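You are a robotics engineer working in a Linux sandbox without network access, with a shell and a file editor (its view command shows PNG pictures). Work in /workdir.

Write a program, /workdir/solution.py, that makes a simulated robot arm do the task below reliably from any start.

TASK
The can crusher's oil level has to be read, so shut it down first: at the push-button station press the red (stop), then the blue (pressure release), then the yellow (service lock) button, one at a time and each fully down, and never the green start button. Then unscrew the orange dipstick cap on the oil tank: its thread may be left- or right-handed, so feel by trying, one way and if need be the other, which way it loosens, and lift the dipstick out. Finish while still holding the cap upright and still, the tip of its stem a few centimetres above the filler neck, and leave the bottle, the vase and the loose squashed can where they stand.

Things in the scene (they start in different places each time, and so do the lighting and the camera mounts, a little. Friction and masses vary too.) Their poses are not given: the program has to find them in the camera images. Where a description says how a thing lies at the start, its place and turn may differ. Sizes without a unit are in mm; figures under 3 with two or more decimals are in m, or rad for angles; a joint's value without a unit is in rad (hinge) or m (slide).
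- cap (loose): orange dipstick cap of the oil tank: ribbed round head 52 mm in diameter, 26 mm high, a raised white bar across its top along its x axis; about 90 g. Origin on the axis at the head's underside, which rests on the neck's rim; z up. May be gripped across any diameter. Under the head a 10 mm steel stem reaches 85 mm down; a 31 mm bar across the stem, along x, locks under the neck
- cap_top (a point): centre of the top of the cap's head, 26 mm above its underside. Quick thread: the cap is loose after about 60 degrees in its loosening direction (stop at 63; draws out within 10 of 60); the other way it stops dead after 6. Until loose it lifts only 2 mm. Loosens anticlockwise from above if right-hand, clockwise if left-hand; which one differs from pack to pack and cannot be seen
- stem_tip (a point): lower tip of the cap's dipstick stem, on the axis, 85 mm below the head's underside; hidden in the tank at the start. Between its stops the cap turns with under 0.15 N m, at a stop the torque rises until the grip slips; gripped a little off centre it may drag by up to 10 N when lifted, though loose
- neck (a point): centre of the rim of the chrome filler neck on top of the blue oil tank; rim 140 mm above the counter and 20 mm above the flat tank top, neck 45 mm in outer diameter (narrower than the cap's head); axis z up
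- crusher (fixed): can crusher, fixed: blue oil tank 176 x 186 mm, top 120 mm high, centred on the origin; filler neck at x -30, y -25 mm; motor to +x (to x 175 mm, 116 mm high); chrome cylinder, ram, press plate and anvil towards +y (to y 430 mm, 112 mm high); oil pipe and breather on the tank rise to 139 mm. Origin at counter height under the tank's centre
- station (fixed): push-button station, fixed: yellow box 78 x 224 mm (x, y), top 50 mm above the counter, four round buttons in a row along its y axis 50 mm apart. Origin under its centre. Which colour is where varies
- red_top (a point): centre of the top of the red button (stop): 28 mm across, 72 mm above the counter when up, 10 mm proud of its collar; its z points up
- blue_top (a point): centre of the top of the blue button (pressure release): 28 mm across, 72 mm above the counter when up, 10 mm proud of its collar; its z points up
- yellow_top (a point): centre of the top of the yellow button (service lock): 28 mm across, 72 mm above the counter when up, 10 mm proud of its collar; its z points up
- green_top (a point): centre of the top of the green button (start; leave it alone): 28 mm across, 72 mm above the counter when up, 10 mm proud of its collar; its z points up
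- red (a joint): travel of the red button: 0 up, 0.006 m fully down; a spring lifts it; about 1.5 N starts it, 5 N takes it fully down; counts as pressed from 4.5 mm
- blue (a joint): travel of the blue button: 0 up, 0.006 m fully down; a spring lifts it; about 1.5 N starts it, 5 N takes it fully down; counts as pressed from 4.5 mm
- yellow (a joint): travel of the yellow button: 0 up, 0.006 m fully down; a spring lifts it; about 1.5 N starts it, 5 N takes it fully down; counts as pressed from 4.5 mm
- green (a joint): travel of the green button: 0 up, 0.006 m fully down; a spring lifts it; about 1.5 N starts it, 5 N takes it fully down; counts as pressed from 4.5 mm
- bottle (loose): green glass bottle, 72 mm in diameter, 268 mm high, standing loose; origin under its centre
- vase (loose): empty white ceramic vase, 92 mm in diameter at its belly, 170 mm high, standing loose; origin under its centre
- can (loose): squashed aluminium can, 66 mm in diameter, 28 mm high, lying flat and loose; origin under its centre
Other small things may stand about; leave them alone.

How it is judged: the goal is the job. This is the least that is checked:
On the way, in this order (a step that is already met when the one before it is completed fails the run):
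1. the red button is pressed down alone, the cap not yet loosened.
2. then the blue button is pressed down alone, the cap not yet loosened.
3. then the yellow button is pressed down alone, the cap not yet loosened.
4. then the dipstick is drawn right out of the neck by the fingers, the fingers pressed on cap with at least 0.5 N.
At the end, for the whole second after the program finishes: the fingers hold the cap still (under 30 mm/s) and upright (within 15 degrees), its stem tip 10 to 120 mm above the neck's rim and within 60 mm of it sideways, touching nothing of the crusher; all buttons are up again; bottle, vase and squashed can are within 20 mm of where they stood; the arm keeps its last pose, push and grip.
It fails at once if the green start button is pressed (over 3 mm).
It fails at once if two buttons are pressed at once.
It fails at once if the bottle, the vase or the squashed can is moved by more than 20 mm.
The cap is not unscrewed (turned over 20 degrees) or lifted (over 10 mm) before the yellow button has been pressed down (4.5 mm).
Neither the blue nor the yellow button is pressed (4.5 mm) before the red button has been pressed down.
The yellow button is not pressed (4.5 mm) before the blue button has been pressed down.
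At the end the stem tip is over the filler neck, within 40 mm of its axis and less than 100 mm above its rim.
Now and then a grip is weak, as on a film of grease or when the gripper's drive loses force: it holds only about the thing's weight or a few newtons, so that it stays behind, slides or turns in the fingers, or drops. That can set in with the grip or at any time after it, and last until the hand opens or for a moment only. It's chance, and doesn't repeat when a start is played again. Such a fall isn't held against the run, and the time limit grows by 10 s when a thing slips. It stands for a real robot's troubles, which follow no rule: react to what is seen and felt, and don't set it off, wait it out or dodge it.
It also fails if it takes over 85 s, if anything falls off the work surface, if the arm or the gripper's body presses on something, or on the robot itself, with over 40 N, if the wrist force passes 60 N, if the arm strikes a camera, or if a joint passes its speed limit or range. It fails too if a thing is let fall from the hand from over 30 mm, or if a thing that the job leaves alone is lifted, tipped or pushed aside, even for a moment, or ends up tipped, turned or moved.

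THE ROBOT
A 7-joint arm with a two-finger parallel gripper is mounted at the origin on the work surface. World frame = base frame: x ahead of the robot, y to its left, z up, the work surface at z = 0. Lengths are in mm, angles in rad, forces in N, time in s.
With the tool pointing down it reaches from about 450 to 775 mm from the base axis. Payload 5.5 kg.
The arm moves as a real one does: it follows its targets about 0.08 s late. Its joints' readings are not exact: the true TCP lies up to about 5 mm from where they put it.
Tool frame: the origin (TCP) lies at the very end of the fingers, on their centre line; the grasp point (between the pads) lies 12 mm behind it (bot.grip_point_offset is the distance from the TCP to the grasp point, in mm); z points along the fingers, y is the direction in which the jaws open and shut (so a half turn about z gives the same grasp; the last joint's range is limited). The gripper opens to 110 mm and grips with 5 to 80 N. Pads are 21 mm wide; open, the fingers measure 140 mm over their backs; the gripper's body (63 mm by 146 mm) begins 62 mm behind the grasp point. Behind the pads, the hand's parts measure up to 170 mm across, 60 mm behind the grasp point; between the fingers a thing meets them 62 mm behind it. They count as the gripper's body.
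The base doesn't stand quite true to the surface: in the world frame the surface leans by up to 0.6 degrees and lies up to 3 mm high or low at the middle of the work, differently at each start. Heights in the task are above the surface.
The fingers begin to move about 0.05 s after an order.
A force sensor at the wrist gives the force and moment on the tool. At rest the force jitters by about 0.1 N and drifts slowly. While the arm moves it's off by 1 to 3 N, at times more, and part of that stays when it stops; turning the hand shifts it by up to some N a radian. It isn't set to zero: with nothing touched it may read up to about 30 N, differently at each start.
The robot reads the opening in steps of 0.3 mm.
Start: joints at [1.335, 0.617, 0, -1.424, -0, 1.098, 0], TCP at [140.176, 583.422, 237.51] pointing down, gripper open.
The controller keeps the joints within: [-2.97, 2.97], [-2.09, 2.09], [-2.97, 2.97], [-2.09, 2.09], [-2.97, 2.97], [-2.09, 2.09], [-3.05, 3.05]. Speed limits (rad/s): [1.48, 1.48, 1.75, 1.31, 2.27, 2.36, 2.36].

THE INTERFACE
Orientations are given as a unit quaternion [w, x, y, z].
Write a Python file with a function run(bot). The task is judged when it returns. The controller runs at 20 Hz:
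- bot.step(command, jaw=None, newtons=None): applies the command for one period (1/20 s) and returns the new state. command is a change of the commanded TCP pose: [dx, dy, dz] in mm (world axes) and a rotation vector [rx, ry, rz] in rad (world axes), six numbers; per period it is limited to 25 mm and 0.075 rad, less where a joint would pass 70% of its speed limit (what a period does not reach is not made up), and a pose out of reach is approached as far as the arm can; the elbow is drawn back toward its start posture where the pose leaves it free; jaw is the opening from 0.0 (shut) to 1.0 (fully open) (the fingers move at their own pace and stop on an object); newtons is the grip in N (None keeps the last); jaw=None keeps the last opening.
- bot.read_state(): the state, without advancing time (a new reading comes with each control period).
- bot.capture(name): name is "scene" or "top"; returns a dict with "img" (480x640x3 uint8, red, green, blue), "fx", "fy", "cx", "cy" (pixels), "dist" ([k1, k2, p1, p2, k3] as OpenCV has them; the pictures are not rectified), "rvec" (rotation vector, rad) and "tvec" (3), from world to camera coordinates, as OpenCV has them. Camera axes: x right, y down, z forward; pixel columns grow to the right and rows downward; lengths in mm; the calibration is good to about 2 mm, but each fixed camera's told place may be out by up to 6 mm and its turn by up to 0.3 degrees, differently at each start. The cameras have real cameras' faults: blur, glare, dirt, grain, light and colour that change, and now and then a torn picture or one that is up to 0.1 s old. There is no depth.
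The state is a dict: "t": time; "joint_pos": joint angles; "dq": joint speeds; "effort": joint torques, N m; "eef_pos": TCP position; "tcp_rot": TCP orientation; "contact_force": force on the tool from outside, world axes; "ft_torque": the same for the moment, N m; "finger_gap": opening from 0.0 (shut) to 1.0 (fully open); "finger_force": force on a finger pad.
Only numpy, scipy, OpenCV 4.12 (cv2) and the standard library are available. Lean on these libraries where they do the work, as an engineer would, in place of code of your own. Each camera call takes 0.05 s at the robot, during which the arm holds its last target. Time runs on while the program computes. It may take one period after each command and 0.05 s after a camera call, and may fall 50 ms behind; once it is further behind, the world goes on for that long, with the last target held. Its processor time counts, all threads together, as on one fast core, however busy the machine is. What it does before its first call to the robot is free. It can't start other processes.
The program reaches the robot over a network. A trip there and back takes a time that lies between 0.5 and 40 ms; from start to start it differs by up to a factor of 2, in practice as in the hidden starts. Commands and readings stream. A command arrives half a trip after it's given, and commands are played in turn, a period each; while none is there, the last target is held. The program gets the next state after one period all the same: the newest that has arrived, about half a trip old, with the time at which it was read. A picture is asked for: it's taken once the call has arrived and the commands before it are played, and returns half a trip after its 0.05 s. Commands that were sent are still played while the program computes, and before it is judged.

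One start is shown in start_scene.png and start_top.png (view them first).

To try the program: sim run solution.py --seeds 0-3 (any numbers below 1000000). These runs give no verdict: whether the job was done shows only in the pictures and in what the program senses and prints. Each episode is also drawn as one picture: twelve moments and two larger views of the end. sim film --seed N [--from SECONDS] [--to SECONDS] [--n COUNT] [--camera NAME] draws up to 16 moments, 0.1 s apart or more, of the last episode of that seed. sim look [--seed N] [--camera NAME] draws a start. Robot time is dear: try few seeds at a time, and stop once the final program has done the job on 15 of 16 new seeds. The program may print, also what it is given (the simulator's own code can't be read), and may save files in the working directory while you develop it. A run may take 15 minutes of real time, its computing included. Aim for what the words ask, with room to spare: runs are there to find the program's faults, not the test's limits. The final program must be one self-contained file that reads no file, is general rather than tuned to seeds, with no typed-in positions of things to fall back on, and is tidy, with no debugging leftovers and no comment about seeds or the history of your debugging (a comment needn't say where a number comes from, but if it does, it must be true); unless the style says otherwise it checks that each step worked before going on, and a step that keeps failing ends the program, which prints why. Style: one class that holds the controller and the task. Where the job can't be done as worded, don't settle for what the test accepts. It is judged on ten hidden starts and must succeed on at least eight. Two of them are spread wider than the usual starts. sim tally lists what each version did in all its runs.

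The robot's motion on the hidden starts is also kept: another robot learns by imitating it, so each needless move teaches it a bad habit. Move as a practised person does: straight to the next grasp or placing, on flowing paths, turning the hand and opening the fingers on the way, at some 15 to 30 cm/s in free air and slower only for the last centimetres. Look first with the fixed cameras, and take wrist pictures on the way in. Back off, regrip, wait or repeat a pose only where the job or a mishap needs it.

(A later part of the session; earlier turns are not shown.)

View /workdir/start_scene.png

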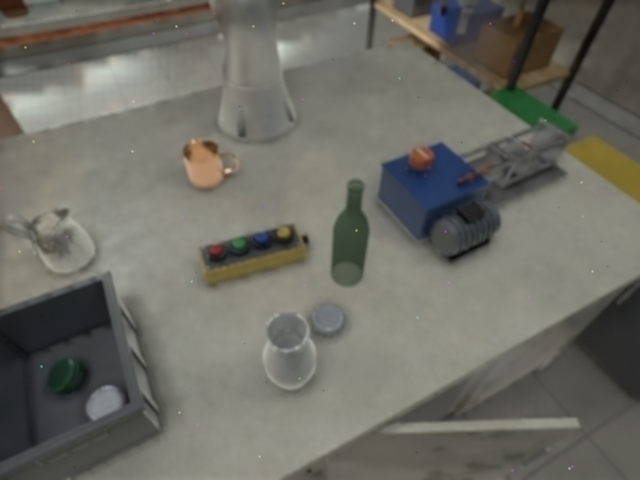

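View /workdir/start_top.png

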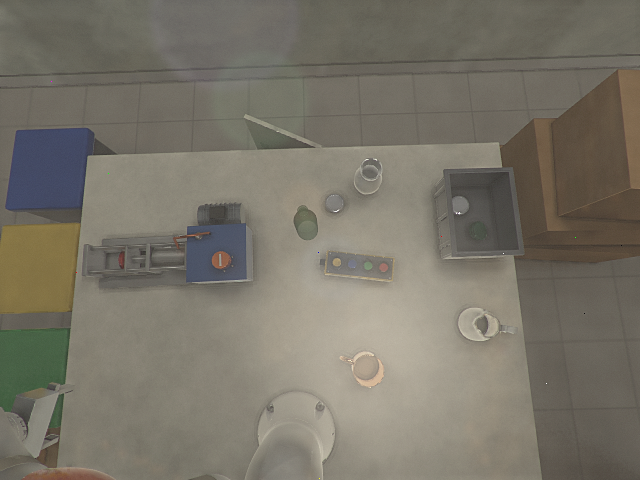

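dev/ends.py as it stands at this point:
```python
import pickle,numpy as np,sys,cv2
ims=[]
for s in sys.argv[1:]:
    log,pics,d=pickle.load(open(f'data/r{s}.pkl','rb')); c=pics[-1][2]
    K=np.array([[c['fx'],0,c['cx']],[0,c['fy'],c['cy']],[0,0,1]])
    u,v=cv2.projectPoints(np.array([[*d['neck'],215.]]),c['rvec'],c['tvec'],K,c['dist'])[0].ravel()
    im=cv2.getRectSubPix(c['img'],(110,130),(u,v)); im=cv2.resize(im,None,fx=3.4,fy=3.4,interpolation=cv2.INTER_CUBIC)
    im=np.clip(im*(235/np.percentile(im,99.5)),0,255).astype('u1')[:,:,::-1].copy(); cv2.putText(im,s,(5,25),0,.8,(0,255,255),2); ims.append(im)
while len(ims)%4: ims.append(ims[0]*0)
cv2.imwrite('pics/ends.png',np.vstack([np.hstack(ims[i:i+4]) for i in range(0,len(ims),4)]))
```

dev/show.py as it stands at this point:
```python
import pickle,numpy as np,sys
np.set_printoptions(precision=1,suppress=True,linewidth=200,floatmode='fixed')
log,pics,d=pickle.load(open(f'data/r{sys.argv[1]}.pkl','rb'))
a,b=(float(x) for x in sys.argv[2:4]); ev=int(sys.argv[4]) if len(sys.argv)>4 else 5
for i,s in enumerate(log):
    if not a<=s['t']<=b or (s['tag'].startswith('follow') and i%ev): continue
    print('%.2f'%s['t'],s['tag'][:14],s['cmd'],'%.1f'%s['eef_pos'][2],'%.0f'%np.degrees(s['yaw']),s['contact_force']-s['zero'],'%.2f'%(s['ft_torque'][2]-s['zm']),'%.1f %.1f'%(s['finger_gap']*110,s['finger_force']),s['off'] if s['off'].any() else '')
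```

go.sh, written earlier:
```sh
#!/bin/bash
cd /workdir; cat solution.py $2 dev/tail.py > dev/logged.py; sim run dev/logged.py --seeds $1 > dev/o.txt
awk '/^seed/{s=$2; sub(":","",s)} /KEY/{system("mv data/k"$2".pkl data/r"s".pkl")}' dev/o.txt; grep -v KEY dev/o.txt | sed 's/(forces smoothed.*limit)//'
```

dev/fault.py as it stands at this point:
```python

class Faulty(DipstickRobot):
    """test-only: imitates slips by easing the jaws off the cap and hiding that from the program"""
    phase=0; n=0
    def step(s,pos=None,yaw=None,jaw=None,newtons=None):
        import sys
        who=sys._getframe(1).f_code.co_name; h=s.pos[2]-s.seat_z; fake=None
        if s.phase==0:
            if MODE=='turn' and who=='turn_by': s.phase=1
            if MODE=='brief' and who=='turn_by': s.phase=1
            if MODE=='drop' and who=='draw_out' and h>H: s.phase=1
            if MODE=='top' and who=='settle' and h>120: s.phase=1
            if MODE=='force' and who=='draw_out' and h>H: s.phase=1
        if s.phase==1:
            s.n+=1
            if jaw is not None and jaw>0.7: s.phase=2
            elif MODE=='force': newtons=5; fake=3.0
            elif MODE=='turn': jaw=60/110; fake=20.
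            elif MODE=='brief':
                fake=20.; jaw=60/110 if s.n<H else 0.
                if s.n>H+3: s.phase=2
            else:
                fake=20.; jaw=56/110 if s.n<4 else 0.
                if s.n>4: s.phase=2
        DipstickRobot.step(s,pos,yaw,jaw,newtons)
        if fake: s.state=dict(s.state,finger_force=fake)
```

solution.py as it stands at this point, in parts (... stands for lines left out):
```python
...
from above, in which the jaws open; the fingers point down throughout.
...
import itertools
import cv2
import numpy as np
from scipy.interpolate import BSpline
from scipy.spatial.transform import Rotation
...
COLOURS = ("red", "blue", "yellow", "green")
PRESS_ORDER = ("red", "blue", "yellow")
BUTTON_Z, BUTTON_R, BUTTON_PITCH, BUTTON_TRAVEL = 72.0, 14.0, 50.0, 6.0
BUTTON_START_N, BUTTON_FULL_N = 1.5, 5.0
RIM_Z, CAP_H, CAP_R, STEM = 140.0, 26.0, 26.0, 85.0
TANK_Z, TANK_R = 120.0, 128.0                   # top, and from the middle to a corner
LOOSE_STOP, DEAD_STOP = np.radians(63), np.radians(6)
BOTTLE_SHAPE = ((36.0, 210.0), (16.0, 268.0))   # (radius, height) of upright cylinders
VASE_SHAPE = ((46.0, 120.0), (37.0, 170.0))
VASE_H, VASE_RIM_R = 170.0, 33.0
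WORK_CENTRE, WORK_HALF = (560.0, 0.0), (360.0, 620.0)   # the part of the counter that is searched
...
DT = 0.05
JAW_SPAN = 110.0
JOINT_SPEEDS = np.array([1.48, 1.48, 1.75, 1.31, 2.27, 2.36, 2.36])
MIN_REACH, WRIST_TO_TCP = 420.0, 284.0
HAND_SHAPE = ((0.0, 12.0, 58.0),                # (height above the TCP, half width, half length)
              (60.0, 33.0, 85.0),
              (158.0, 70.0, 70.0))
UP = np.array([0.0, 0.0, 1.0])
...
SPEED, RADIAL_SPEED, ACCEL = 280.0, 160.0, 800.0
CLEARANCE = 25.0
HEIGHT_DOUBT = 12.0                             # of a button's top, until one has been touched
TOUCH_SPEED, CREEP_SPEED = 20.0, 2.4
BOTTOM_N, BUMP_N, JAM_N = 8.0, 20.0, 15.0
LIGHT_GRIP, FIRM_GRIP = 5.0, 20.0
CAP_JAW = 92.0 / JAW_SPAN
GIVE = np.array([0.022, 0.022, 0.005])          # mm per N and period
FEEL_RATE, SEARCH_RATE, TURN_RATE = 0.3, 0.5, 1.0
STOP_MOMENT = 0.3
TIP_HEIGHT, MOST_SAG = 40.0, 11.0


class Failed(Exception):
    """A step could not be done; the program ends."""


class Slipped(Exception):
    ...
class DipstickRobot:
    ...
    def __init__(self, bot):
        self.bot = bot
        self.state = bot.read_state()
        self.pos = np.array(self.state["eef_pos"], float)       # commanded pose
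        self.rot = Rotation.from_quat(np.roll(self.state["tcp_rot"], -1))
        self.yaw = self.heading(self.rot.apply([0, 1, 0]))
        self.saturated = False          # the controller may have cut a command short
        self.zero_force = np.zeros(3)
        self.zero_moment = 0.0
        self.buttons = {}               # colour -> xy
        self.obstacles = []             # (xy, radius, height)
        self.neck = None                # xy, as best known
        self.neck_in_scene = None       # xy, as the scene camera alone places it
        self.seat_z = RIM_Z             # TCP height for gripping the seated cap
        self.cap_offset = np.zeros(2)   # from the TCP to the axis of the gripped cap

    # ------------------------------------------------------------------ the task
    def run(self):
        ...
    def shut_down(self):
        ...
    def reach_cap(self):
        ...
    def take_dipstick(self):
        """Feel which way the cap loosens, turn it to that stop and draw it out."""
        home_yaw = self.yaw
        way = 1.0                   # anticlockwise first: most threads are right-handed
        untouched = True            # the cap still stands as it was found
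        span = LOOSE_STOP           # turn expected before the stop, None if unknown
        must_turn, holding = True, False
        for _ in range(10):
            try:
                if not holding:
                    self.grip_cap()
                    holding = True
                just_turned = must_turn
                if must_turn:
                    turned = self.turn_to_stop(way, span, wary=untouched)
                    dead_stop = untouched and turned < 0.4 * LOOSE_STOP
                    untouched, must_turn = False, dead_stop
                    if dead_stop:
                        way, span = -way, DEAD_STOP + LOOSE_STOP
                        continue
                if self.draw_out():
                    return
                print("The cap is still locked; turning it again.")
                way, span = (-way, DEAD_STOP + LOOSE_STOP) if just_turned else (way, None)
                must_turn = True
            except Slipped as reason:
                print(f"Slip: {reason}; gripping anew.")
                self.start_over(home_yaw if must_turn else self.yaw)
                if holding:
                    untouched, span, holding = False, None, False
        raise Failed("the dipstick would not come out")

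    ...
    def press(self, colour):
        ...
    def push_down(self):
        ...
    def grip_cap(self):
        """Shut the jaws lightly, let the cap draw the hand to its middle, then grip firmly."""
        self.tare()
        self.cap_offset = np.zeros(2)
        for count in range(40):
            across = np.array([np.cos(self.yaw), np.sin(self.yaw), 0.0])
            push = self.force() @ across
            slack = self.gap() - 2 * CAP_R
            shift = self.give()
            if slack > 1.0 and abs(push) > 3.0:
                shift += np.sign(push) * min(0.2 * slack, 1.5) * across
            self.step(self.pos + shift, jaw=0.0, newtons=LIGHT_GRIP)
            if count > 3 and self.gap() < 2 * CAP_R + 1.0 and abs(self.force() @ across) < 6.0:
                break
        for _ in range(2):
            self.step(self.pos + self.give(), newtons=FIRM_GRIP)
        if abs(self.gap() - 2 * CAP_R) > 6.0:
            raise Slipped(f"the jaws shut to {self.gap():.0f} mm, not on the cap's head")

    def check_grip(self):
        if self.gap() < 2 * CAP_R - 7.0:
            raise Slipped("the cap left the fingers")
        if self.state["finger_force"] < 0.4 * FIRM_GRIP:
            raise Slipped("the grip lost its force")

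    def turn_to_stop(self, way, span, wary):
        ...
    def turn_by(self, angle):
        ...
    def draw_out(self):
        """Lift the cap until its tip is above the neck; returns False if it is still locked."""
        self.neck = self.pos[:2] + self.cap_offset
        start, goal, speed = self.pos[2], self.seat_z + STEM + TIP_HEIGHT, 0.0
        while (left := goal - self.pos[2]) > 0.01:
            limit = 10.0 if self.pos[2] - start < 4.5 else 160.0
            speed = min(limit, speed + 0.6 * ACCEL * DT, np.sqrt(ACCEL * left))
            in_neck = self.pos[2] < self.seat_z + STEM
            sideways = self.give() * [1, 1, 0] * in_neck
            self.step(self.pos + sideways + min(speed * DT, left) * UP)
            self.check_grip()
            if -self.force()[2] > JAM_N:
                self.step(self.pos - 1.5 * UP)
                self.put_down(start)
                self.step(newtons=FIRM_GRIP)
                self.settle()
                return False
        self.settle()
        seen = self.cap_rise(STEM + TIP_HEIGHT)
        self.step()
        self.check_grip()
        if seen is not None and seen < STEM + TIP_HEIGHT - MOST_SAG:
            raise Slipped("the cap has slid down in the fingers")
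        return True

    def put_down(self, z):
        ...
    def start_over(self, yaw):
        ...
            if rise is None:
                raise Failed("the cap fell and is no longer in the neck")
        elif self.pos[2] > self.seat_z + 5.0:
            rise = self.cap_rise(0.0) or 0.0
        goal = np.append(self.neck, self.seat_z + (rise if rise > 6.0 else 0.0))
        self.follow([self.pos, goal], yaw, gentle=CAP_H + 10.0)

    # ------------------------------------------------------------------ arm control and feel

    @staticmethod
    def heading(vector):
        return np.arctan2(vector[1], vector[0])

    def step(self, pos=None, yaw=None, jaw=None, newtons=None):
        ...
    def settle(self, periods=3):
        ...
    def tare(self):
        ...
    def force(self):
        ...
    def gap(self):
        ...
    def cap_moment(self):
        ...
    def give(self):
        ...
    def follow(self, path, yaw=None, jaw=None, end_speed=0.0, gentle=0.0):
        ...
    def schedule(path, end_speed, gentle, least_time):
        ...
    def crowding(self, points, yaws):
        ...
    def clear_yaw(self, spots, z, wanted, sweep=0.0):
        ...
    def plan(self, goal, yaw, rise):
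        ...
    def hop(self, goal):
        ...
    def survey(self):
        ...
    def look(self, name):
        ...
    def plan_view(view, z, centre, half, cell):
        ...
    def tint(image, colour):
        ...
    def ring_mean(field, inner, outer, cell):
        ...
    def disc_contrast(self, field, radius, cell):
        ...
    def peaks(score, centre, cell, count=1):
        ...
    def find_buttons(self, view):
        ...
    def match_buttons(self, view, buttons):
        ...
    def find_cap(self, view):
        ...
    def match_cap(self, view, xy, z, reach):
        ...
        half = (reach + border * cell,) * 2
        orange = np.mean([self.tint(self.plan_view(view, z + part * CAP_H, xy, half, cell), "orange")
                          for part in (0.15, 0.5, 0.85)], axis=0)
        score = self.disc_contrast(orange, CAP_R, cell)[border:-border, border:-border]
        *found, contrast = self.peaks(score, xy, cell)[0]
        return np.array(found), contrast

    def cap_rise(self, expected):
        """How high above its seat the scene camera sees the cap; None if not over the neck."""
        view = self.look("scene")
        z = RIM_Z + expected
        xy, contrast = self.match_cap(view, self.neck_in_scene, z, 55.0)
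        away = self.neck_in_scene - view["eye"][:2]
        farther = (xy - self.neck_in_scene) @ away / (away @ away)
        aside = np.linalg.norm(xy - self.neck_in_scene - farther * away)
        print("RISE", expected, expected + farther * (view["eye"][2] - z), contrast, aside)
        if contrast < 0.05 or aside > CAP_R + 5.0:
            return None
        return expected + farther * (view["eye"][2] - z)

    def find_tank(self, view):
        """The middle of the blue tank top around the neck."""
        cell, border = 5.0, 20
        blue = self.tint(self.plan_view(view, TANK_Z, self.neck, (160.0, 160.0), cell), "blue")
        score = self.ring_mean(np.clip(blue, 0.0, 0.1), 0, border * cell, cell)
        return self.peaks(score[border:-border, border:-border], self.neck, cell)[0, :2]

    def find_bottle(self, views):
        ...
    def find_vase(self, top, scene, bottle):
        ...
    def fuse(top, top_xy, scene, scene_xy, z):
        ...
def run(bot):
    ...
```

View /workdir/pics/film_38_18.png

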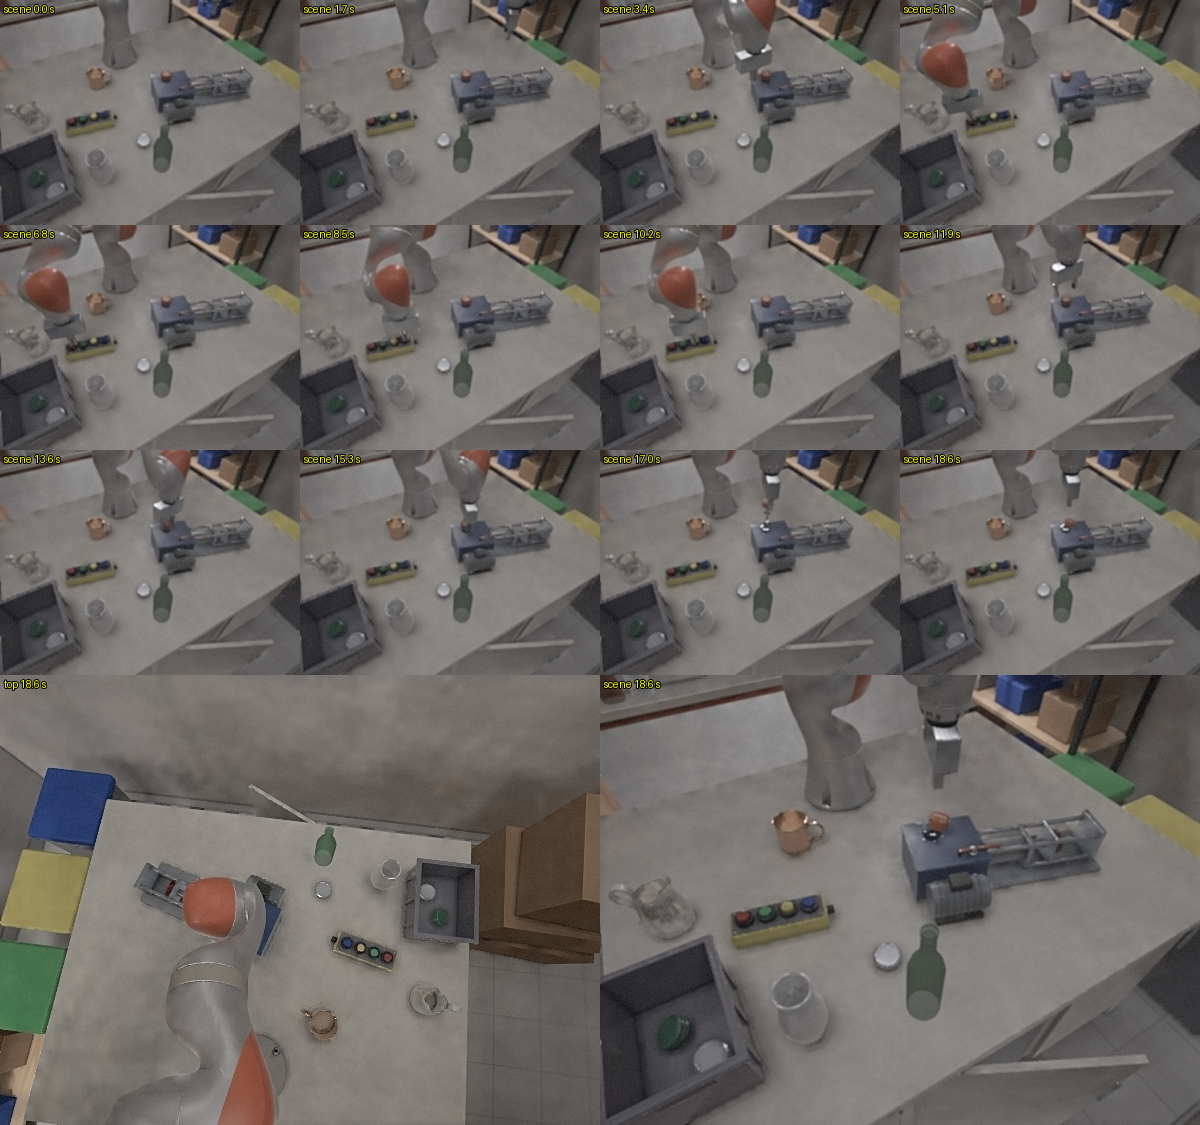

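```bash
cd /workdir; python3 - <<'E'
s=open('solution.py').read()
def rep(a,b):
    global s
    assert s.count(a)==1,a; s=s.replace(a,b)
rep("TIP_HEIGHT, MOST_SAG = 40.0, 11.0","TIP_HEIGHT = 40.0")
rep("""axis of the gripped cap
""","""axis of the gripped cap
        self.most_sag = 11.0            # how low in the fingers the lifted cap may seem to hang
""")
rep("self.start_over(home_yaw if must_turn else self.yaw)","self.start_over(home_yaw, turn_back=must_turn)")
rep("abs(self.gap() - 2 * CAP_R) > 6.0","abs(self.gap() - 2 * CAP_R) > 5.0")
rep("if self.gap() < 2 * CAP_R - 7.0:","if abs(self.gap() - 2 * CAP_R) > 5.0:")
rep("< 0.4 * FIRM_GRIP","< 0.7 * FIRM_GRIP")
a=s.index("        seen = self.cap_rise"); b=s.index("    # ------------------------------------------------------------------ arm control")
s=s[:a]+'''        seen = self.sight_cap(STEM + TIP_HEIGHT)
        self.step()
        self.check_grip()
        if seen is not None and -seen[0] > self.most_sag:
            self.most_sag += 6.0        # in case the camera errs: the tip's height has room for it
            raise Slipped("the cap has slid down in the fingers")
        return True

    def put_down(self, z):
        """Lower the held cap, gripped so lightly that it slides rather than jams."""
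        speed = 0.0
        while (left := self.pos[2] - z) > 0.01 and self.state["finger_force"] > 0.1:
            if self.force()[2] > JAM_N:
                if left > CAP_H + 4.0:
                    raise Failed("the dipstick will not go back into the neck")
                return
            speed = min(120.0, speed + ACCEL * DT, np.sqrt(0.5 * ACCEL * left))
            sideways = self.give() * [1, 1, 0]
            self.step(self.pos + sideways - min(speed * DT, left) * UP, newtons=1.5 * LIGHT_GRIP)

    def start_over(self, home_yaw, turn_back):
        """Leave the cap in the neck, open the hand and bring it around the cap again."""
        if self.pos[2] < self.seat_z + 2.0:
            self.neck = self.pos[:2] + self.cap_offset
        self.put_down(self.seat_z)
        for _ in range(4):
            self.step(jaw=CAP_JAW, newtons=LIGHT_GRIP)
        if self.pos[2] > self.seat_z + 2 * CAP_H:       # it fell from where its bar was out
            seen = self.sight_cap(0.0)
            if seen is None or np.hypot(*seen) > 8.0:
                self.nudge_cap(home_yaw)
        self.follow([self.pos, np.append(self.neck, self.seat_z)],
                    home_yaw if turn_back else self.yaw, jaw=CAP_JAW, gentle=CAP_H + 10.0)

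    def nudge_cap(self, home_yaw):
        """Centre a cap that leans on the rim, from two sides, so that it sinks into the neck."""
        side = np.pi / 4 if self.yaw > home_yaw else -np.pi / 4
        around = np.append(self.neck, self.seat_z + CAP_H)
        for yaw in (home_yaw + side, home_yaw - side):
            self.follow([self.pos, around], yaw, jaw=1.0, gentle=2 * CAP_H)
            loose = (2 * CAP_R + 4.0) / JAW_SPAN
            for jaw in [*np.linspace(1.0, loose, 12), *[loose] * 5, *[1.0] * 4]:
                self.step(jaw=jaw)
            seen = self.sight_cap(0.0)
            if seen is not None and np.hypot(*seen) < 8.0:
                return
        if seen is None:
            raise Failed("the cap fell and is no longer in the neck")

'''+s[b:]
a=s.index("    def cap_rise"); b=s.index("    def find_tank")
s=s[:a]+'''    def sight_cap(self, lift):
        """How far above and beside its due place the scene camera sees the cap; None if unseen.

        It is due over the neck, `lift` above its seat.
        """
        view = self.look("scene")
        z = RIM_Z + lift
        xy, contrast = self.match_cap(view, self.neck_in_scene, z, 60.0)
        shift, away = xy - self.neck_in_scene, self.neck_in_scene - view["eye"][:2]
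        farther = shift @ away / (away @ away)
        above, beside = farther * (view["eye"][2] - z), np.linalg.norm(shift - farther * away)
        print("SIGHT", lift, above, beside, contrast)
        return (above, beside) if contrast > 0.05 and beside < CAP_R + 5.0 else None

'''+s[b:]
open('solution.py','w').write(s)
f=open('dev/fault.py').read()
f=f.replace("fake=20.; jaw=56/110 if s.n<4 else 0.\n                if s.n>4: s.phase=2","jaw=56/110 if s.n<3 else 0.\n                if s.n>=3: s.phase=2\n                s.bot.b.step([0]*6,jaw,None) if MODE=='top' else None\n                fake=20. if s.n<3 else None")
f=f.replace("if jaw is not None and jaw>0.7: s.phase=2","if jaw is not None and jaw>0.7: s.phase=2")
open('dev/fault.py','w').write(f)
E
t(){ { echo; echo "MODE='$2'; H=$3"; cat dev/fault.py; } > dev/f.py; echo "=== $2 $3"; dev/go.sh $1 dev/f.py | grep -v drawn; }
t 17-18 top 0; t 20 top 0; t 21 drop 5; t 22 drop 70; t 10 brief 40; python3 dev/ends.py 17 18 20 21 22 10
```

View /workdir/pics/ends.png

```text
=== top 0
seed 17: ran (39.98 s, 0.07 s of it while the program computed)
  peaks : {'wrist_N': 37.36, 'joint_speed': 0.54}
  printed:
    Slip: no stop was felt, so the fingers turned on the cap; gripping anew.
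    SIGHT 125.0 39.96049744102249 24.23830492297602 0.005940278060734272
    Slip: the cap left the fingers; gripping anew.
    SIGHT 0.0 14.70312745649618 14.551693419696337 0.3815433382987976
    SIGHT 0.0 5.765322766010102 24.149068833648663 0.24968403577804565
    SIGHT 0.0 0.8907664586786741 2.75489824053205 0.35048389434814453
    The cap is still locked; turning it again.
    The cap is still locked; turning it again.
    The cap is still locked; turning it again.
    The cap is still locked; turning it again.
    SIGHT 125.0 -5.089604229279929 3.5577038006645196 0.24112693965435028
    Done: crusher shut down, dipstick held above the neck.
seed 18: ran (22.63 s, 0.07 s of it while the program computed)
  peaks : {'wrist_N': 11.98, 'joint_speed': 0.38}
  printed:
    SIGHT 125.0 3.7523664433480817 40.44671390158523 0.011238298378884792
    Slip: the cap left the fingers; gripping anew.
    SIGHT 0.0 -1.753626025207292 0.5185560492263801 0.2366981953382492
    SIGHT 125.0 -2.1729967126954737 18.038842651560568 0.1131226122379303
    Done: crusher shut down, dipstick held above the neck.
2 run
=== top 0
seed 20: ran (21.79 s, 0.07 s of it while the program computed)
  peaks : {'wrist_N': 10.63, 'joint_speed': 0.38}
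  printed:
    SIGHT 125.0 25.61664675765326 12.889516850453019 0.00788255874067545
    Slip: the cap left the fingers; gripping anew.
    SIGHT 0.0 -3.8012325782003225 2.303508825890665 0.36687055230140686
    SIGHT 125.0 -4.106014977469295 8.957755177723309 0.21362553536891937
    Done: crusher shut down, dipstick held above the neck.
1 run
=== drop 5
seed 21: ran (19.32 s, 0.07 s of it while the program computed)
  peaks : {'wrist_N': 10.73, 'joint_speed': 0.38}
  printed:
    Slip: the grip lost its force; gripping anew.
    SIGHT 125.0 -1.7969016635289796 13.815737075361074 0.15186113119125366
    Done: crusher shut down, dipstick held above the neck.
1 run
=== drop 70
seed 22: ran (26.14 s, 0.07 s of it while the program computed)
  peaks : {'wrist_N': 9.98, 'joint_speed': 0.55}
  printed:
    Slip: the grip lost its force; gripping anew.
    SIGHT 0.0 -8.003924737325397 0.9058027626665023 0.4465932846069336
    SIGHT 0.0 -8.008441449848577 3.0989062907879275 0.23173052072525024
    SIGHT 0.0 -10.447761727248198 0.3740898651149064 0.5110875368118286
    SIGHT 125.0 -8.940833715017442 1.9512442949283844 0.30673304200172424
    Done: crusher shut down, dipstick held above the neck.
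1 run
=== brief 40
seed 10: ran (30.57 s, 0.07 s of it while the program computed)
  peaks : {'wrist_N': 43.38, 'joint_speed': 0.38}
  printed:
    Slip: the cap left the fingers; gripping anew.
    Slip: the grip lost its force; gripping anew.
    Slip: the cap left the fingers; gripping anew.
    The cap is still locked; turning it again.
    The cap is still locked; turning it again.
    The cap is still locked; turning it again.
    The cap is still locked; turning it again.
    The cap is still locked; turning it again.
    The cap is still locked; turning it again.
    The cap is still locked; turning it again.
    Stopped: the dipstick would not come out
1 run
```

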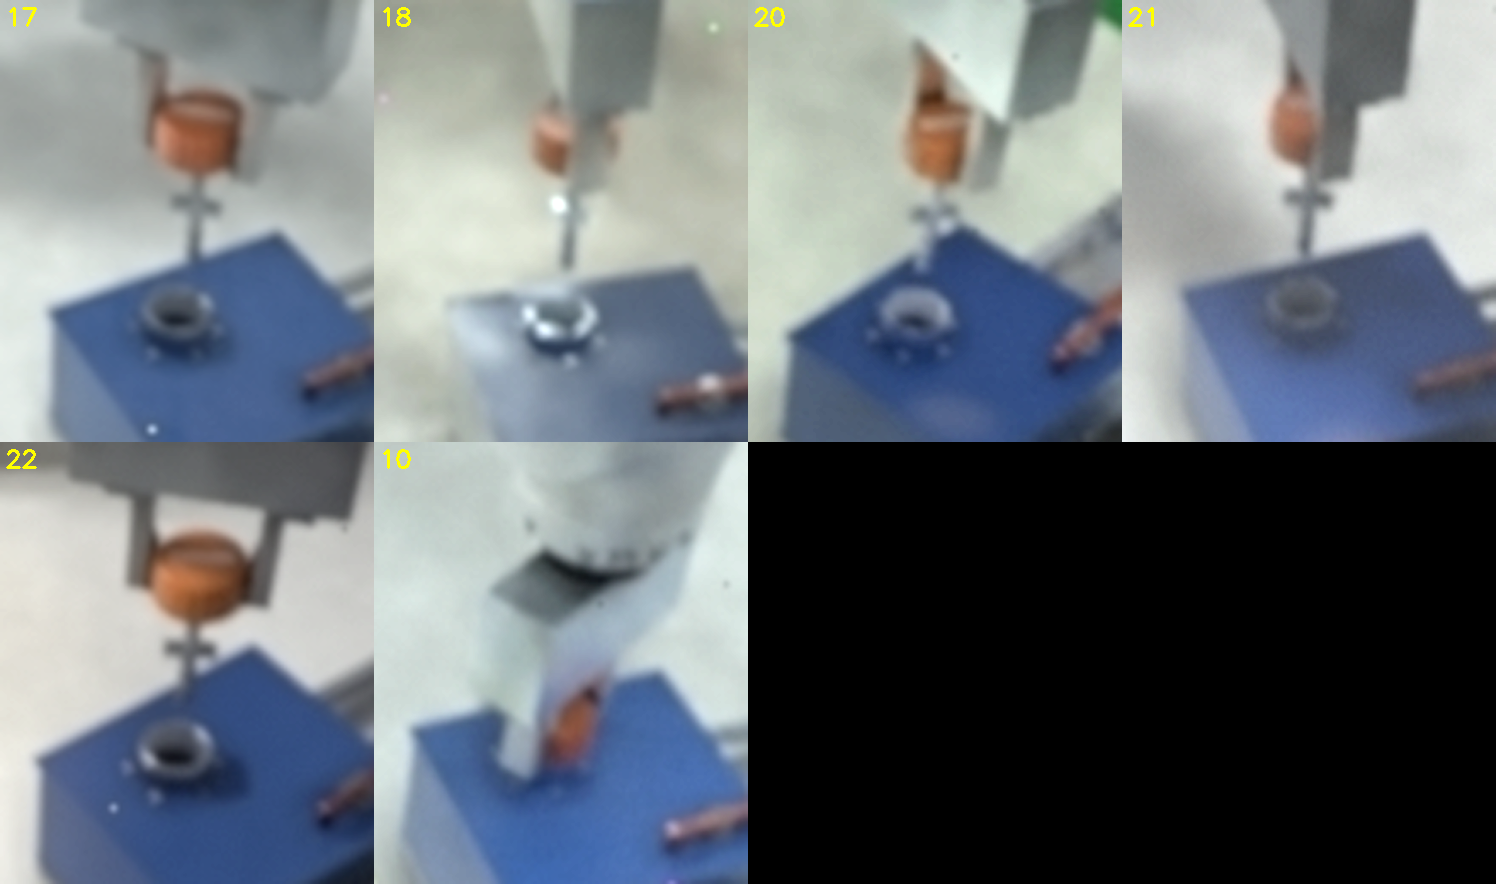

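```bash
cd /workdir; python3 dev/show.py 10 18 24.5 4 | cut -c1-110 | awk 'NR%2 || /draw_out|put_down|settle/'; echo;  python3 dev/show.py 17 27.5 33 4 | cut -c1-110| awk 'NR%2 || /draw_out|put_down|settle/'
```

```text
18.02 step<grip_cap [647.8 121.7 140.8] 140.8 139 [ 0.5 -0.0  0.5] -0.01 51.8 5.0 
18.12 step<grip_cap [647.8 121.7 140.8] 140.8 139 [ 0.3 -0.1  0.4] -0.01 51.5 20.0 
18.18 step<draw_out [647.8 121.7 141.3] 140.8 139 [ 0.2 -0.2 -1.1] -0.02 51.5 20.0 
18.23 step<draw_out [647.8 121.7 141.8] 141.1 139 [ 0.3 -0.3 -1.1] 0.01 51.5 20.0 
18.27 step<draw_out [647.8 121.7 142.3] 141.5 139 [ 0.2 -0.3 -0.7] -0.02 51.5 20.0 
18.32 step<draw_out [647.8 121.7 142.8] 142.0 139 [ 0.5  0.2 -0.7] -0.01 51.5 20.0 
18.38 step<draw_out [647.8 121.7 143.3] 142.5 139 [ 0.1 -0.1 -0.7] -0.02 51.5 20.0 
18.43 step<draw_out [647.8 121.7 143.8] 143.0 139 [  2.4  -0.4 -12.9] 0.01 51.5 20.0 
18.48 step<draw_out [647.8 121.7 144.3] 143.1 139 [  5.0  -0.5 -22.5] -0.01 51.5 20.0 
18.52 step<draw_out [647.8 121.7 142.8] 143.1 139 [  5.6  -0.3 -23.4] 0.03 51.5 20.0 
18.57 step<put_down [647.9 121.7 141.4] 142.7 139 [0.0 0.1 0.2] 0.00 51.5 7.5 
18.62 step<put_down [647.9 121.7 140.8] 141.8 139 [ 0.5  0.1 -1.5] 0.00 51.5 7.5 
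18.68 step<draw_out [647.9 121.7 140.8] 141.0 139 [ 0.2 -0.0 -1.7] 0.00 51.5 20.0 
18.73 step<settle [647.9 121.7 140.8] 140.8 139 [-1.2 -0.2  5.0] 0.00 51.5 20.0 
18.77 step<settle [647.9 121.7 140.8] 140.9 139 [-1.0 -0.2  3.8] -0.02 51.5 20.0 
18.82 step<settle [647.9 121.7 140.8] 140.9 139 [-1.1 -0.1  3.7] 0.01 51.5 20.0 
18.93 step<turn_by [647.9 121.7 140.8] 140.9 140 [-0.4  0.6  2.8] -0.02 51.5 20.0 [ 0.0 -0.0]
19.02 step<turn_by [647.9 121.7 140.8] 140.9 142 [ 0.2 -0.1  1.9] -0.05 51.5 20.0 [ 0.0 -0.0]
19.12 step<turn_by [647.9 121.7 140.8] 140.9 145 [-0.4 -0.5  1.7] -0.40 51.5 20.0 [ 0.0 -0.0]
19.23 step<turn_by [647.9 121.7 140.8] 140.9 145 [ 0.4 -1.7  1.9] -0.22 51.5 20.0 [0.0 0.0]
19.32 step<draw_out [647.9 121.7 141.3] 140.9 141 [ 0.4 -0.1  0.1] -0.04 51.5 20.0 [-0.0  0.0]
19.38 step<draw_out [647.9 121.7 141.8] 141.1 141 [ 0.5 -0.1 -1.5] -0.02 51.5 20.0 [-0.0  0.0]
19.43 step<draw_out [647.9 121.7 142.3] 141.6 141 [ 0.3 -0.3 -0.8] -0.00 51.5 20.0 [-0.0  0.0]
19.48 step<draw_out [647.9 121.7 142.8] 142.1 141 [ 0.3 -0.1 -0.3] -0.02 51.5 20.0 [-0.0  0.0]
19.52 step<draw_out [647.9 121.7 143.3] 142.6 141 [-0.1 -0.3 -0.9] -0.01 51.5 20.0 [-0.0  0.0]
19.57 step<draw_out [647.9 121.7 143.8] 143.0 141 [  3.0  -0.3 -12.3] -0.01 51.5 20.0 [-0.0  0.0]
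19.62 step<draw_out [648.0 121.7 144.3] 143.2 141 [  5.3  -0.4 -22.2] -0.01 51.5 20.0 [-0.0  0.0]
19.68 step<draw_out [648.0 121.7 142.8] 143.2 141 [  4.8   0.3 -22.3] -0.02 51.5 20.0 [-0.0  0.0]
19.73 step<put_down [648.0 121.7 141.4] 142.8 141 [0.9 0.3 0.0] -0.03 51.5 7.5 [-0.0  0.0]
19.77 step<put_down [648.0 121.7 140.8] 141.9 141 [ 0.2 -0.1 -1.1] -0.02 51.5 7.5 [-0.0  0.0]
19.82 step<draw_out [648.0 121.7 140.8] 141.1 141 [ 0.3 -0.2  0.3] -0.01 51.5 20.0 [-0.0  0.0]
19.88 step<settle [648.0 121.7 140.8] 140.9 141 [-1.6 -0.3  6.1] 0.01 51.5 20.0 [-0.0  0.0]
19.93 step<settle [648.0 121.7 140.8] 140.9 141 [ 0.1 -0.5  1.4] -0.01 51.5 20.0 [-0.0  0.0]
19.98 step<settle [648.0 121.7 140.8] 140.9 141 [-0.4 -0.4  2.2] -0.03 51.5 20.0 [-0.0  0.0]
20.02 step<turn_by [648.0 121.7 140.8] 140.9 141 [-0.4 -0.6  1.9] 0.01 51.5 20.0 [-0.0  0.0]
20.12 step<turn_by [648.0 121.7 140.8] 140.9 140 [0.1 0.2 1.3] 0.03 51.5 20.0 [-0.0  0.0]
20.23 step<turn_by [648.0 121.7 140.8] 140.9 136 [-0.6 -0.1  1.8] 0.04 51.5 20.0 [-0.0  0.0]
20.32 step<turn_by [648.0 121.7 140.9] 140.9 130 [1.0 0.4 1.4] 0.07 51.5 20.0 [-0.0 -0.0]
20.43 step<turn_by [648.1 121.7 140.9] 140.9 124 [ 0.2 -0.2  2.3] 0.10 51.5 20.0 [-0.0 -0.0]
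20.52 step<turn_by [648.1 121.7 140.9] 140.9 118 [ 0.8 -0.4  2.8] 0.15 51.5 20.0 [-0.0 -0.0]
20.62 step<turn_by [648.1 121.7 140.9] 141.0 113 [ 0.7 -1.1  2.1] 0.17 51.5 20.0 [-0.0  0.0]
20.73 step<turn_by [648.1 121.7 140.9] 141.0 107 [ 1.5 -0.9  1.5] 0.22 51.5 20.0 [-0.0 -0.0]
20.82 step<turn_by [648.1 121.6 140.9] 141.0 101 [ 1.2 -0.7  1.9] 0.23 51.5 20.0 [-0.0 -0.0]
20.93 step<turn_by [648.1 121.6 140.9] 141.0 96 [-0.3 -2.2  1.5] 0.27 51.5 20.0 [-0.0 -0.1]
21.02 step<turn_by [648.1 121.5 140.9] 140.9 90 [ 0.3 -5.4  1.9] 0.29 51.5 20.0 [ 0.1 -0.0]
21.12 step<turn_by [648.1 121.4 140.9] 140.9 93 [ 0.7 -0.9  0.2] 0.29 51.5 20.0 [0.4 0.0]
21.18 step<draw_out [648.1 121.4 141.4] 140.9 95 [ 0.5  0.0 -1.5] 0.29 51.5 20.0 [0.4 0.0]
21.23 step<draw_out [648.1 121.4 141.9] 141.2 95 [ 0.4 -0.4 -1.0] 0.29 51.5 20.0 [0.4 0.0]
21.27 step<draw_out [648.1 121.4 142.4] 141.7 95 [ 0.2 -0.1 -0.5] 0.27 51.5 20.0 [0.4 0.0]
21.32 step<draw_out [648.1 121.4 142.9] 142.2 95 [ 0.4 -0.2 -0.5] 0.28 51.5 20.0 [0.4 0.0]
21.38 step<draw_out [648.1 121.4 143.4] 142.7 95 [ 0.3 -0.4 -0.8] 0.26 51.5 20.0 [0.4 0.0]
21.43 step<draw_out [648.1 121.4 143.9] 143.2 95 [ 0.3 -0.1 -1.8] 0.26 51.5 20.0 [0.4 0.0]
21.48 step<draw_out [648.1 121.4 144.4] 143.7 95 [ 0.8  0.0 -1.9] 0.26 51.5 20.0 [0.4 0.0]
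21.52 step<draw_out [648.1 121.4 144.9] 144.1 95 [ 0.8  0.0 -1.9] 0.27 51.5 20.0 [0.4 0.0]
21.57 step<draw_out [648.1 121.4 145.4] 144.6 95 [ 0.6 -0.0 -1.9] 0.26 51.5 20.0 [0.4 0.0]
21.62 step<draw_out [648.1 121.4 147.1] 145.2 95 [ 0.6  0.3 -9.2] 0.25 51.5 20.0 [0.4 0.0]
21.68 step<draw_out [648.1 121.4 150.0] 146.0 95 [  3.6   0.7 -34.3] 0.26 51.5 20.0 [0.4 0.0]
21.73 step<draw_out [648.1 121.4 148.5] 147.3 95 [ -1.7  -0.2 -35.8] 0.12 51.5 20.0 [0.4 0.0]
21.77 step<put_down [648.1 121.4 146.5] 147.8 95 [-1.7 -1.7 -8.8] 0.22 51.8 7.5 [0.4 0.0]
21.82 step<put_down [648.1 121.4 144.2] 146.9 95 [ 0.1 -0.3  0.3] 0.26 51.8 7.5 [0.4 0.0]
21.88 step<put_down [648.1 121.4 142.4] 145.0 95 [ 0.6 -0.1 -0.7] 0.28 51.8 7.5 [0.4 0.0]
21.93 step<put_down [648.1 121.4 141.2] 143.2 95 [-1.6 -1.2 15.1] 0.26 51.5 7.5 [0.4 0.0]
21.98 step<draw_out [648.1 121.4 141.2] 142.7 95 [-10.2  -2.9  42.2] 0.23 51.5 20.0 [0.4 0.0]
22.02 step<settle [648.1 121.4 141.2] 142.6 95 [-11.8  -2.9  43.6] 0.26 51.5 20.0 [0.4 0.0]
22.07 step<settle [648.1 121.4 141.2] 142.7 95 [-11.7  -2.9  41.8] 0.23 51.5 20.0 [0.4 0.0]
22.12 step<settle [648.1 121.4 141.2] 142.7 95 [-11.6  -2.8  41.4] 0.24 51.5 20.0 [0.4 0.0]
22.23 step<turn_by [647.6 121.3 141.6] 142.7 96 [-3.9 -0.5 31.6] 0.07 51.5 20.0 [ 0.6 -1.1]
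22.32 step<turn_by [647.5 121.2 141.8] 142.8 98 [ 1.7  0.9 22.6] 0.12 51.5 20.0 [ 0.7 -1.2]
22.43 step<turn_by [647.4 121.1 142.0] 142.8 104 [ 1.0  1.6 17.4] 0.10 51.5 20.0 [ 0.8 -1.0]
22.52 step<turn_by [647.3 121.1 142.2] 142.8 109 [ 0.8  1.0 13.9] 0.09 51.5 20.0 [ 0.9 -1.0]
22.62 step<turn_by [647.2 121.0 142.3] 142.8 115 [-0.3  1.2 12.3] 0.08 51.5 20.0 [ 1.0 -0.9]
22.73 step<turn_by [647.1 120.9 142.4] 142.8 121 [0.8 0.9 9.3] 0.06 51.5 20.0 [ 1.0 -0.8]
22.82 step<turn_by [647.0 120.8 142.5] 142.8 126 [0.8 1.7 7.8] 0.04 51.5 20.0 [ 1.1 -0.6]
22.93 step<turn_by [647.0 120.7 142.6] 142.8 132 [1.1 0.6 5.3] -0.00 51.5 20.0 [ 1.1 -0.5]
23.02 step<turn_by [647.0 120.6 142.6] 142.8 138 [0.9 1.3 5.3] -0.04 51.5 20.0 [ 1.1 -0.4]
23.12 step<turn_by [646.9 120.6 142.7] 142.9 144 [-1.9  9.0  8.8] -0.21 51.5 20.0 [ 0.8 -0.3]
23.23 step<turn_by [646.9 121.0 142.7] 142.9 149 [-1.4 11.1  6.3] -1.17 51.5 20.0 [ 0.9 -0.3]
23.32 step<turn_by [646.9 121.4 142.8] 143.0 146 [0.1 3.1 4.8] -0.23 51.5 20.0 [ 1.7 -0.4]
23.38 step<draw_out [646.9 121.5 143.3] 143.0 144 [1.6 2.0 1.4] -0.12 51.5 20.0 [ 1.7 -0.4]
23.43 step<draw_out [646.9 121.5 143.8] 143.2 144 [ 0.8  1.5 -2.1] -0.10 51.5 20.0 [ 1.7 -0.4]
23.48 step<draw_out [646.9 121.5 144.3] 143.5 144 [ 0.1  1.6 -1.2] -0.09 51.5 20.0 [ 1.7 -0.4]
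23.52 step<draw_out [646.9 121.5 144.8] 144.0 144 [ 0.2  1.9 -1.3] -0.07 51.5 20.0 [ 1.7 -0.4]
23.57 step<draw_out [646.9 121.5 145.3] 144.5 144 [ 0.9  1.4 -1.0] -0.08 51.5 20.0 [ 1.7 -0.4]
23.62 step<draw_out [646.9 121.6 145.8] 145.0 144 [  3.4   1.7 -13.1] -0.05 51.5 20.0 [ 1.7 -0.4]
23.68 step<draw_out [647.0 121.6 146.3] 145.1 144 [  5.9   1.7 -22.5] -0.06 51.5 20.0 [ 1.7 -0.4]
23.73 step<draw_out [647.0 121.6 144.8] 145.1 144 [  6.3   1.8 -23.3] -0.07 51.5 20.0 [ 1.7 -0.4]
23.77 step<put_down [647.1 121.6 143.4] 144.8 144 [0.4 1.0 0.7] -0.07 51.5 7.5 [ 1.7 -0.4]
23.82 step<put_down [647.1 121.6 142.8] 143.9 144 [ 0.4  0.5 -1.1] -0.06 51.5 7.5 [ 1.7 -0.4]
23.88 step<draw_out [647.1 121.6 142.8] 143.0 144 [0.0 1.5 7.9] -0.10 51.5 20.0 [ 1.7 -0.4]
23.93 step<settle [647.1 121.6 142.8] 143.0 144 [-1.2  1.5  7.6] -0.07 51.5 20.0 [ 1.7 -0.4]
23.98 step<settle [647.1 121.6 142.8] 143.0 144 [-1.2  1.2  7.1] -0.09 51.5 20.0 [ 1.7 -0.4]
24.02 step<settle [647.1 121.6 142.8] 143.0 144 [-1.3  1.3  6.7] -0.09 51.5 20.0 [ 1.7 -0.4]
24.12 step<turn_by [647.1 121.7 142.8] 143.0 144 [1.0 0.8 4.8] -0.02 51.5 20.0 [ 1.7 -0.4]
24.23 step<turn_by [647.2 121.8 142.9] 143.0 141 [ 0.9 -0.3  4.2] 0.03 51.5 20.0 [ 1.7 -0.6]
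24.32 step<turn_by [647.2 121.9 142.9] 143.1 136 [ 1.8 -2.0  4.7] 0.05 51.5 20.0 [ 1.6 -0.8]
24.43 step<turn_by [647.4 122.0 142.9] 143.1 130 [ 0.7 -1.5  4.7] 0.07 51.5 20.0 [ 1.4 -1.0]

27.53 step<follow [565.6  38.9 142.7] 147.1 50 [ 0.0 -0.1  0.8] 0.15 92.2 0.0 [ 0.4 -0.0]
27.63 step<follow [565.6  38.9 139.4] 141.4 50 [ 0.5 -0.3 -1.4] 0.15 92.2 0.0 [ 0.4 -0.0]
27.73 step<tare [565.6  38.9 139.4] 139.3 50 [ 0.1 -0.4 -0.2] 0.14 91.9 0.0 [ 0.4 -0.0]
27.83 step<grip_cap [565.6  38.9 139.4] 139.3 50 [0.1 0.1 0.5] -0.01 91.9 0.0 
27.93 step<grip_cap [565.6  38.9 139.4] 139.4 50 [ 0.0 -0.2  0.4] -0.01 66.1 0.0 
28.03 step<grip_cap [566.2  39.7 139.4] 139.6 50 [4.6 4.7 1.1] -0.02 55.3 5.0 
28.13 step<grip_cap [566.8  40.3 139.4] 139.4 50 [-0.3 -0.4  1.0] 0.01 55.1 4.8 
28.23 step<grip_cap [566.8  40.3 139.4] 139.4 50 [-0.5 -1.0  1.7] -0.00 55.1 4.7 
28.33 step<grip_cap [566.8  40.3 139.4] 139.4 50 [-0.8 -1.0  1.7] 0.02 55.1 4.8 
28.43 step<grip_cap [566.8  40.3 139.4] 139.4 50 [-0.3 -0.7  1.2] 0.00 55.1 4.8 
28.53 step<grip_cap [566.8  40.3 139.4] 139.4 50 [-0.2 -0.7  1.2] 0.00 55.1 4.8 
28.63 step<grip_cap [566.8  40.3 139.4] 139.4 50 [-0.5 -0.8  1.4] 0.01 55.1 4.8 
28.73 step<grip_cap [566.8  40.3 139.4] 139.4 50 [-0.2 -0.7  1.0] 0.02 55.1 4.8 
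28.83 step<grip_cap [566.8  40.3 139.4] 139.4 50 [-0.2 -0.7  1.3] 0.00 55.1 4.8 
28.93 step<grip_cap [566.8  40.3 139.4] 139.4 50 [-0.2 -0.5  1.1] 0.01 55.1 4.8 
29.03 step<grip_cap [566.8  40.3 139.4] 139.4 50 [-0.2 -0.6  1.2] -0.01 55.1 4.8 
29.13 step<grip_cap [566.8  40.3 139.4] 139.4 50 [-0.5 -0.5  1.0] -0.01 55.1 4.8 
29.23 step<grip_cap [566.8  40.3 139.4] 139.4 50 [-0.2 -0.4  0.7] -0.00 55.1 4.8 
29.33 step<grip_cap [566.8  40.3 139.4] 139.4 50 [-0.2 -0.5  1.1] 0.01 55.1 4.8 
29.43 step<grip_cap [566.8  40.3 139.4] 139.4 50 [-0.3 -0.5  1.0] 0.02 55.1 4.8 
29.53 step<grip_cap [566.8  40.3 139.4] 139.4 50 [-0.3 -0.5  0.7] 0.01 55.1 4.8 
29.63 step<grip_cap [566.8  40.3 139.4] 139.4 50 [-0.3 -0.4  0.7] 0.01 55.1 4.8 
29.73 step<grip_cap [566.8  40.3 139.4] 139.4 50 [-0.3 -0.4  1.0] 0.01 55.1 4.8 
29.83 step<grip_cap [566.8  40.3 139.4] 139.4 50 [-0.5 -0.9  1.1] 0.01 54.5 19.4 
29.93 step<draw_out [566.8  40.3 139.9] 139.5 50 [-0.4 -0.6  0.0] 0.01 54.5 19.4 
29.98 step<draw_out [566.8  40.3 140.4] 139.7 50 [-0.8 -0.6 -1.7] -0.00 54.5 19.5 
30.03 step<draw_out [566.8  40.3 140.9] 140.1 50 [-1.0 -1.4 -1.2] -0.00 54.5 19.4 
30.08 step<draw_out [566.8  40.3 141.4] 140.6 50 [-1.1 -1.2 -1.6] -0.00 54.5 19.4 
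30.13 step<draw_out [566.8  40.2 141.9] 141.1 50 [-1.2 -1.5 -1.6] -0.01 54.5 19.4 
30.18 step<draw_out [566.8  40.2 142.4] 141.6 50 [-1.5 -1.8 -1.7] 0.01 54.5 19.4 
30.23 step<draw_out [566.8  40.2 142.9] 142.1 50 [-1.9 -2.5 -2.2] 0.01 54.5 19.3 
30.28 step<draw_out [566.7  40.2 143.4] 142.6 50 [-2.1 -2.7 -2.3] 0.01 54.5 19.3 
30.33 step<draw_out [566.7  40.1 143.9] 143.0 50 [-1.9 -2.8 -3.5] 0.01 54.5 19.3 
30.38 step<draw_out [566.7  40.1 145.6] 143.5 50 [ -0.3  -0.3 -13.1] 0.01 54.5 19.5 
30.43 step<draw_out [566.7  40.1 148.5] 144.5 50 [  2.6   4.4 -25.3] -0.01 54.5 19.9 
30.48 step<draw_out [566.7  40.1 147.0] 146.4 50 [  1.6   3.4 -20.1] 0.01 54.0 19.9 
30.53 step<put_down [566.7  40.2 145.0] 146.9 50 [ 0.2 -0.3 -0.3] 0.01 54.2 7.4 
30.58 step<put_down [566.7  40.2 142.6] 145.7 50 [ 0.5 -0.5  0.3] 0.02 54.2 7.4 
30.63 step<put_down [566.7  40.2 140.8] 143.6 50 [ 0.1  0.2 -1.1] -0.01 54.2 7.4 
30.68 step<put_down [566.7  40.2 139.6] 141.6 50 [ 0.2 -0.3  3.5] -0.01 54.2 7.2 
30.73 step<put_down [566.7  40.2 139.4] 140.4 50 [-3.4 -4.5 12.3] 0.01 54.2 6.9 
30.78 step<draw_out [566.7  40.2 139.4] 140.0 50 [-4.8 -3.8 22.6] 0.01 54.0 18.4 
30.83 step<settle [566.7  40.2 139.4] 140.0 50 [-5.2 -3.4 22.0] 0.01 54.0 18.4 
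30.88 step<settle [566.7  40.2 139.4] 140.0 50 [-5.4 -3.7 21.5] 0.02 54.0 18.4 
30.93 step<settle [566.7  40.2 139.4] 140.0 50 [-5.0 -3.3 21.1] 0.01 54.0 18.4 
31.03 step<turn_by [566.5  40.1 139.6] 140.0 50 [-2.3 -3.0 17.1] -0.11 54.0 18.6 [ 0.3 -0.4]
31.13 step<turn_by [566.5  39.9 139.7] 140.1 53 [-1.1 -2.3 13.5] -0.09 54.0 19.3 [ 0.5 -0.5]
31.23 step<turn_by [566.4  39.8 139.9] 140.2 56 [-1.0 -1.9 10.9] -0.12 54.0 19.4 [ 0.7 -0.5]
31.33 step<turn_by [566.4  39.8 140.0] 140.2 59 [ 1.0 -0.5  5.6] -0.36 54.0 19.7 [ 0.8 -0.5]
31.43 step<turn_by [566.5  39.8 140.0] 140.2 58 [1.9 0.5 4.6] -0.07 54.0 19.7 [ 0.7 -0.6]
31.53 step<draw_out [566.5  39.9 140.5] 140.3 55 [-1.6 -1.4  7.2] -0.03 54.0 19.5 [ 0.7 -0.6]
31.58 step<draw_out [566.5  39.8 141.0] 140.5 55 [-0.3 -0.8  0.7] -0.08 54.0 19.6 [ 0.7 -0.6]
31.63 step<draw_out [566.5  39.8 141.5] 140.8 55 [ 0.4 -0.0 -1.6] -0.05 54.0 19.7 [ 0.7 -0.6]
31.68 step<draw_out [566.5  39.8 142.0] 141.3 55 [ 0.8 -0.1 -1.9] -0.07 54.0 19.7 [ 0.7 -0.6]
31.73 step<draw_out [566.5  39.8 142.5] 141.8 55 [ 0.8  0.0 -1.7] -0.09 54.0 19.7 [ 0.7 -0.6]
31.78 step<draw_out [566.5  39.8 143.0] 142.3 55 [ 0.8  0.2 -1.6] -0.06 54.0 19.7 [ 0.7 -0.6]
31.83 step<draw_out [566.5  39.8 143.5] 142.8 55 [ 1.0  0.6 -1.6] -0.09 54.0 19.7 [ 0.7 -0.6]
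31.88 step<draw_out [566.5  39.8 144.0] 143.3 55 [ 0.9  0.3 -1.9] -0.06 54.0 19.7 [ 0.7 -0.6]
31.93 step<draw_out [566.5  39.8 144.5] 143.8 55 [ 1.2  0.4 -1.7] -0.06 54.0 19.7 [ 0.7 -0.6]
31.98 step<draw_out [566.5  39.8 146.2] 144.4 55 [ 0.9  0.7 -2.9] -0.08 54.0 19.7 [ 0.7 -0.6]
32.03 step<draw_out [566.5  39.8 149.1] 145.6 55 [ 0.5  0.5 -2.6] -0.07 54.0 19.7 [ 0.7 -0.6]
32.08 step<draw_out [566.5  39.8 153.2] 147.6 55 [  6.0   9.7 -37.1] -0.16 53.7 20.5 [ 0.7 -0.6]
32.13 step<draw_out [566.5  39.8 151.7] 150.3 55 [  5.8  10.4 -34.2] -0.24 53.1 20.6 [ 0.7 -0.6]
32.18 step<put_down [566.6  40.1 149.7] 151.4 55 [-0.4 -0.3 -2.0] -0.09 52.9 7.4 [ 0.7 -0.6]
32.23 step<put_down [566.6  40.1 146.6] 150.3 55 [-0.5 -0.5  3.1] -0.11 52.9 7.3 [ 0.7 -0.6]
32.28 step<put_down [566.6  40.1 144.0] 147.8 55 [-0.6 -0.8  1.7] -0.11 52.9 7.3 [ 0.7 -0.6]
32.33 step<put_down [566.6  40.1 142.0] 145.1 55 [ 0.9  0.1 -0.0] -0.13 52.9 7.4 [ 0.7 -0.6]
32.38 step<put_down [566.6  40.1 140.6] 143.1 55 [-3.2 -2.5 13.1] -0.04 52.9 7.1 [ 0.7 -0.6]
32.43 step<put_down [566.5  40.0 140.0] 141.5 55 [-3.0 -2.9 14.0] -0.03 52.9 7.1 [ 0.7 -0.6]
32.48 step<draw_out [566.5  40.0 140.0] 140.9 55 [-8.7 -4.5 33.7] -0.02 52.6 19.0 [ 0.7 -0.6]
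32.53 step<settle [566.5  40.0 140.0] 140.8 55 [-9.3 -4.2 33.6] 0.04 52.6 19.0 [ 0.7 -0.6]
32.58 step<settle [566.5  40.0 140.0] 140.9 55 [-9.7 -4.0 32.8] 0.02 52.6 19.0 [ 0.7 -0.6]
32.63 step<settle [566.5  40.0 140.0] 140.9 55 [-9.2 -4.1 32.4] 0.01 52.6 19.1 [ 0.7 -0.6]
32.73 step<turn_by [566.2  39.9 140.3] 140.9 54 [-6.8 -2.4 27.6] 0.09 52.6 19.2 [0.4 0.2]
32.83 step<turn_by [565.9  39.9 140.6] 141.1 51 [-3.7 -3.0 19.8] 0.10 52.6 19.3 [0.3 0.7]
32.93 step<turn_by [565.7  39.8 140.7] 141.2 46 [-2.5 -3.0 16.3] 0.10 52.6 19.4 [0.2 1.0]
```

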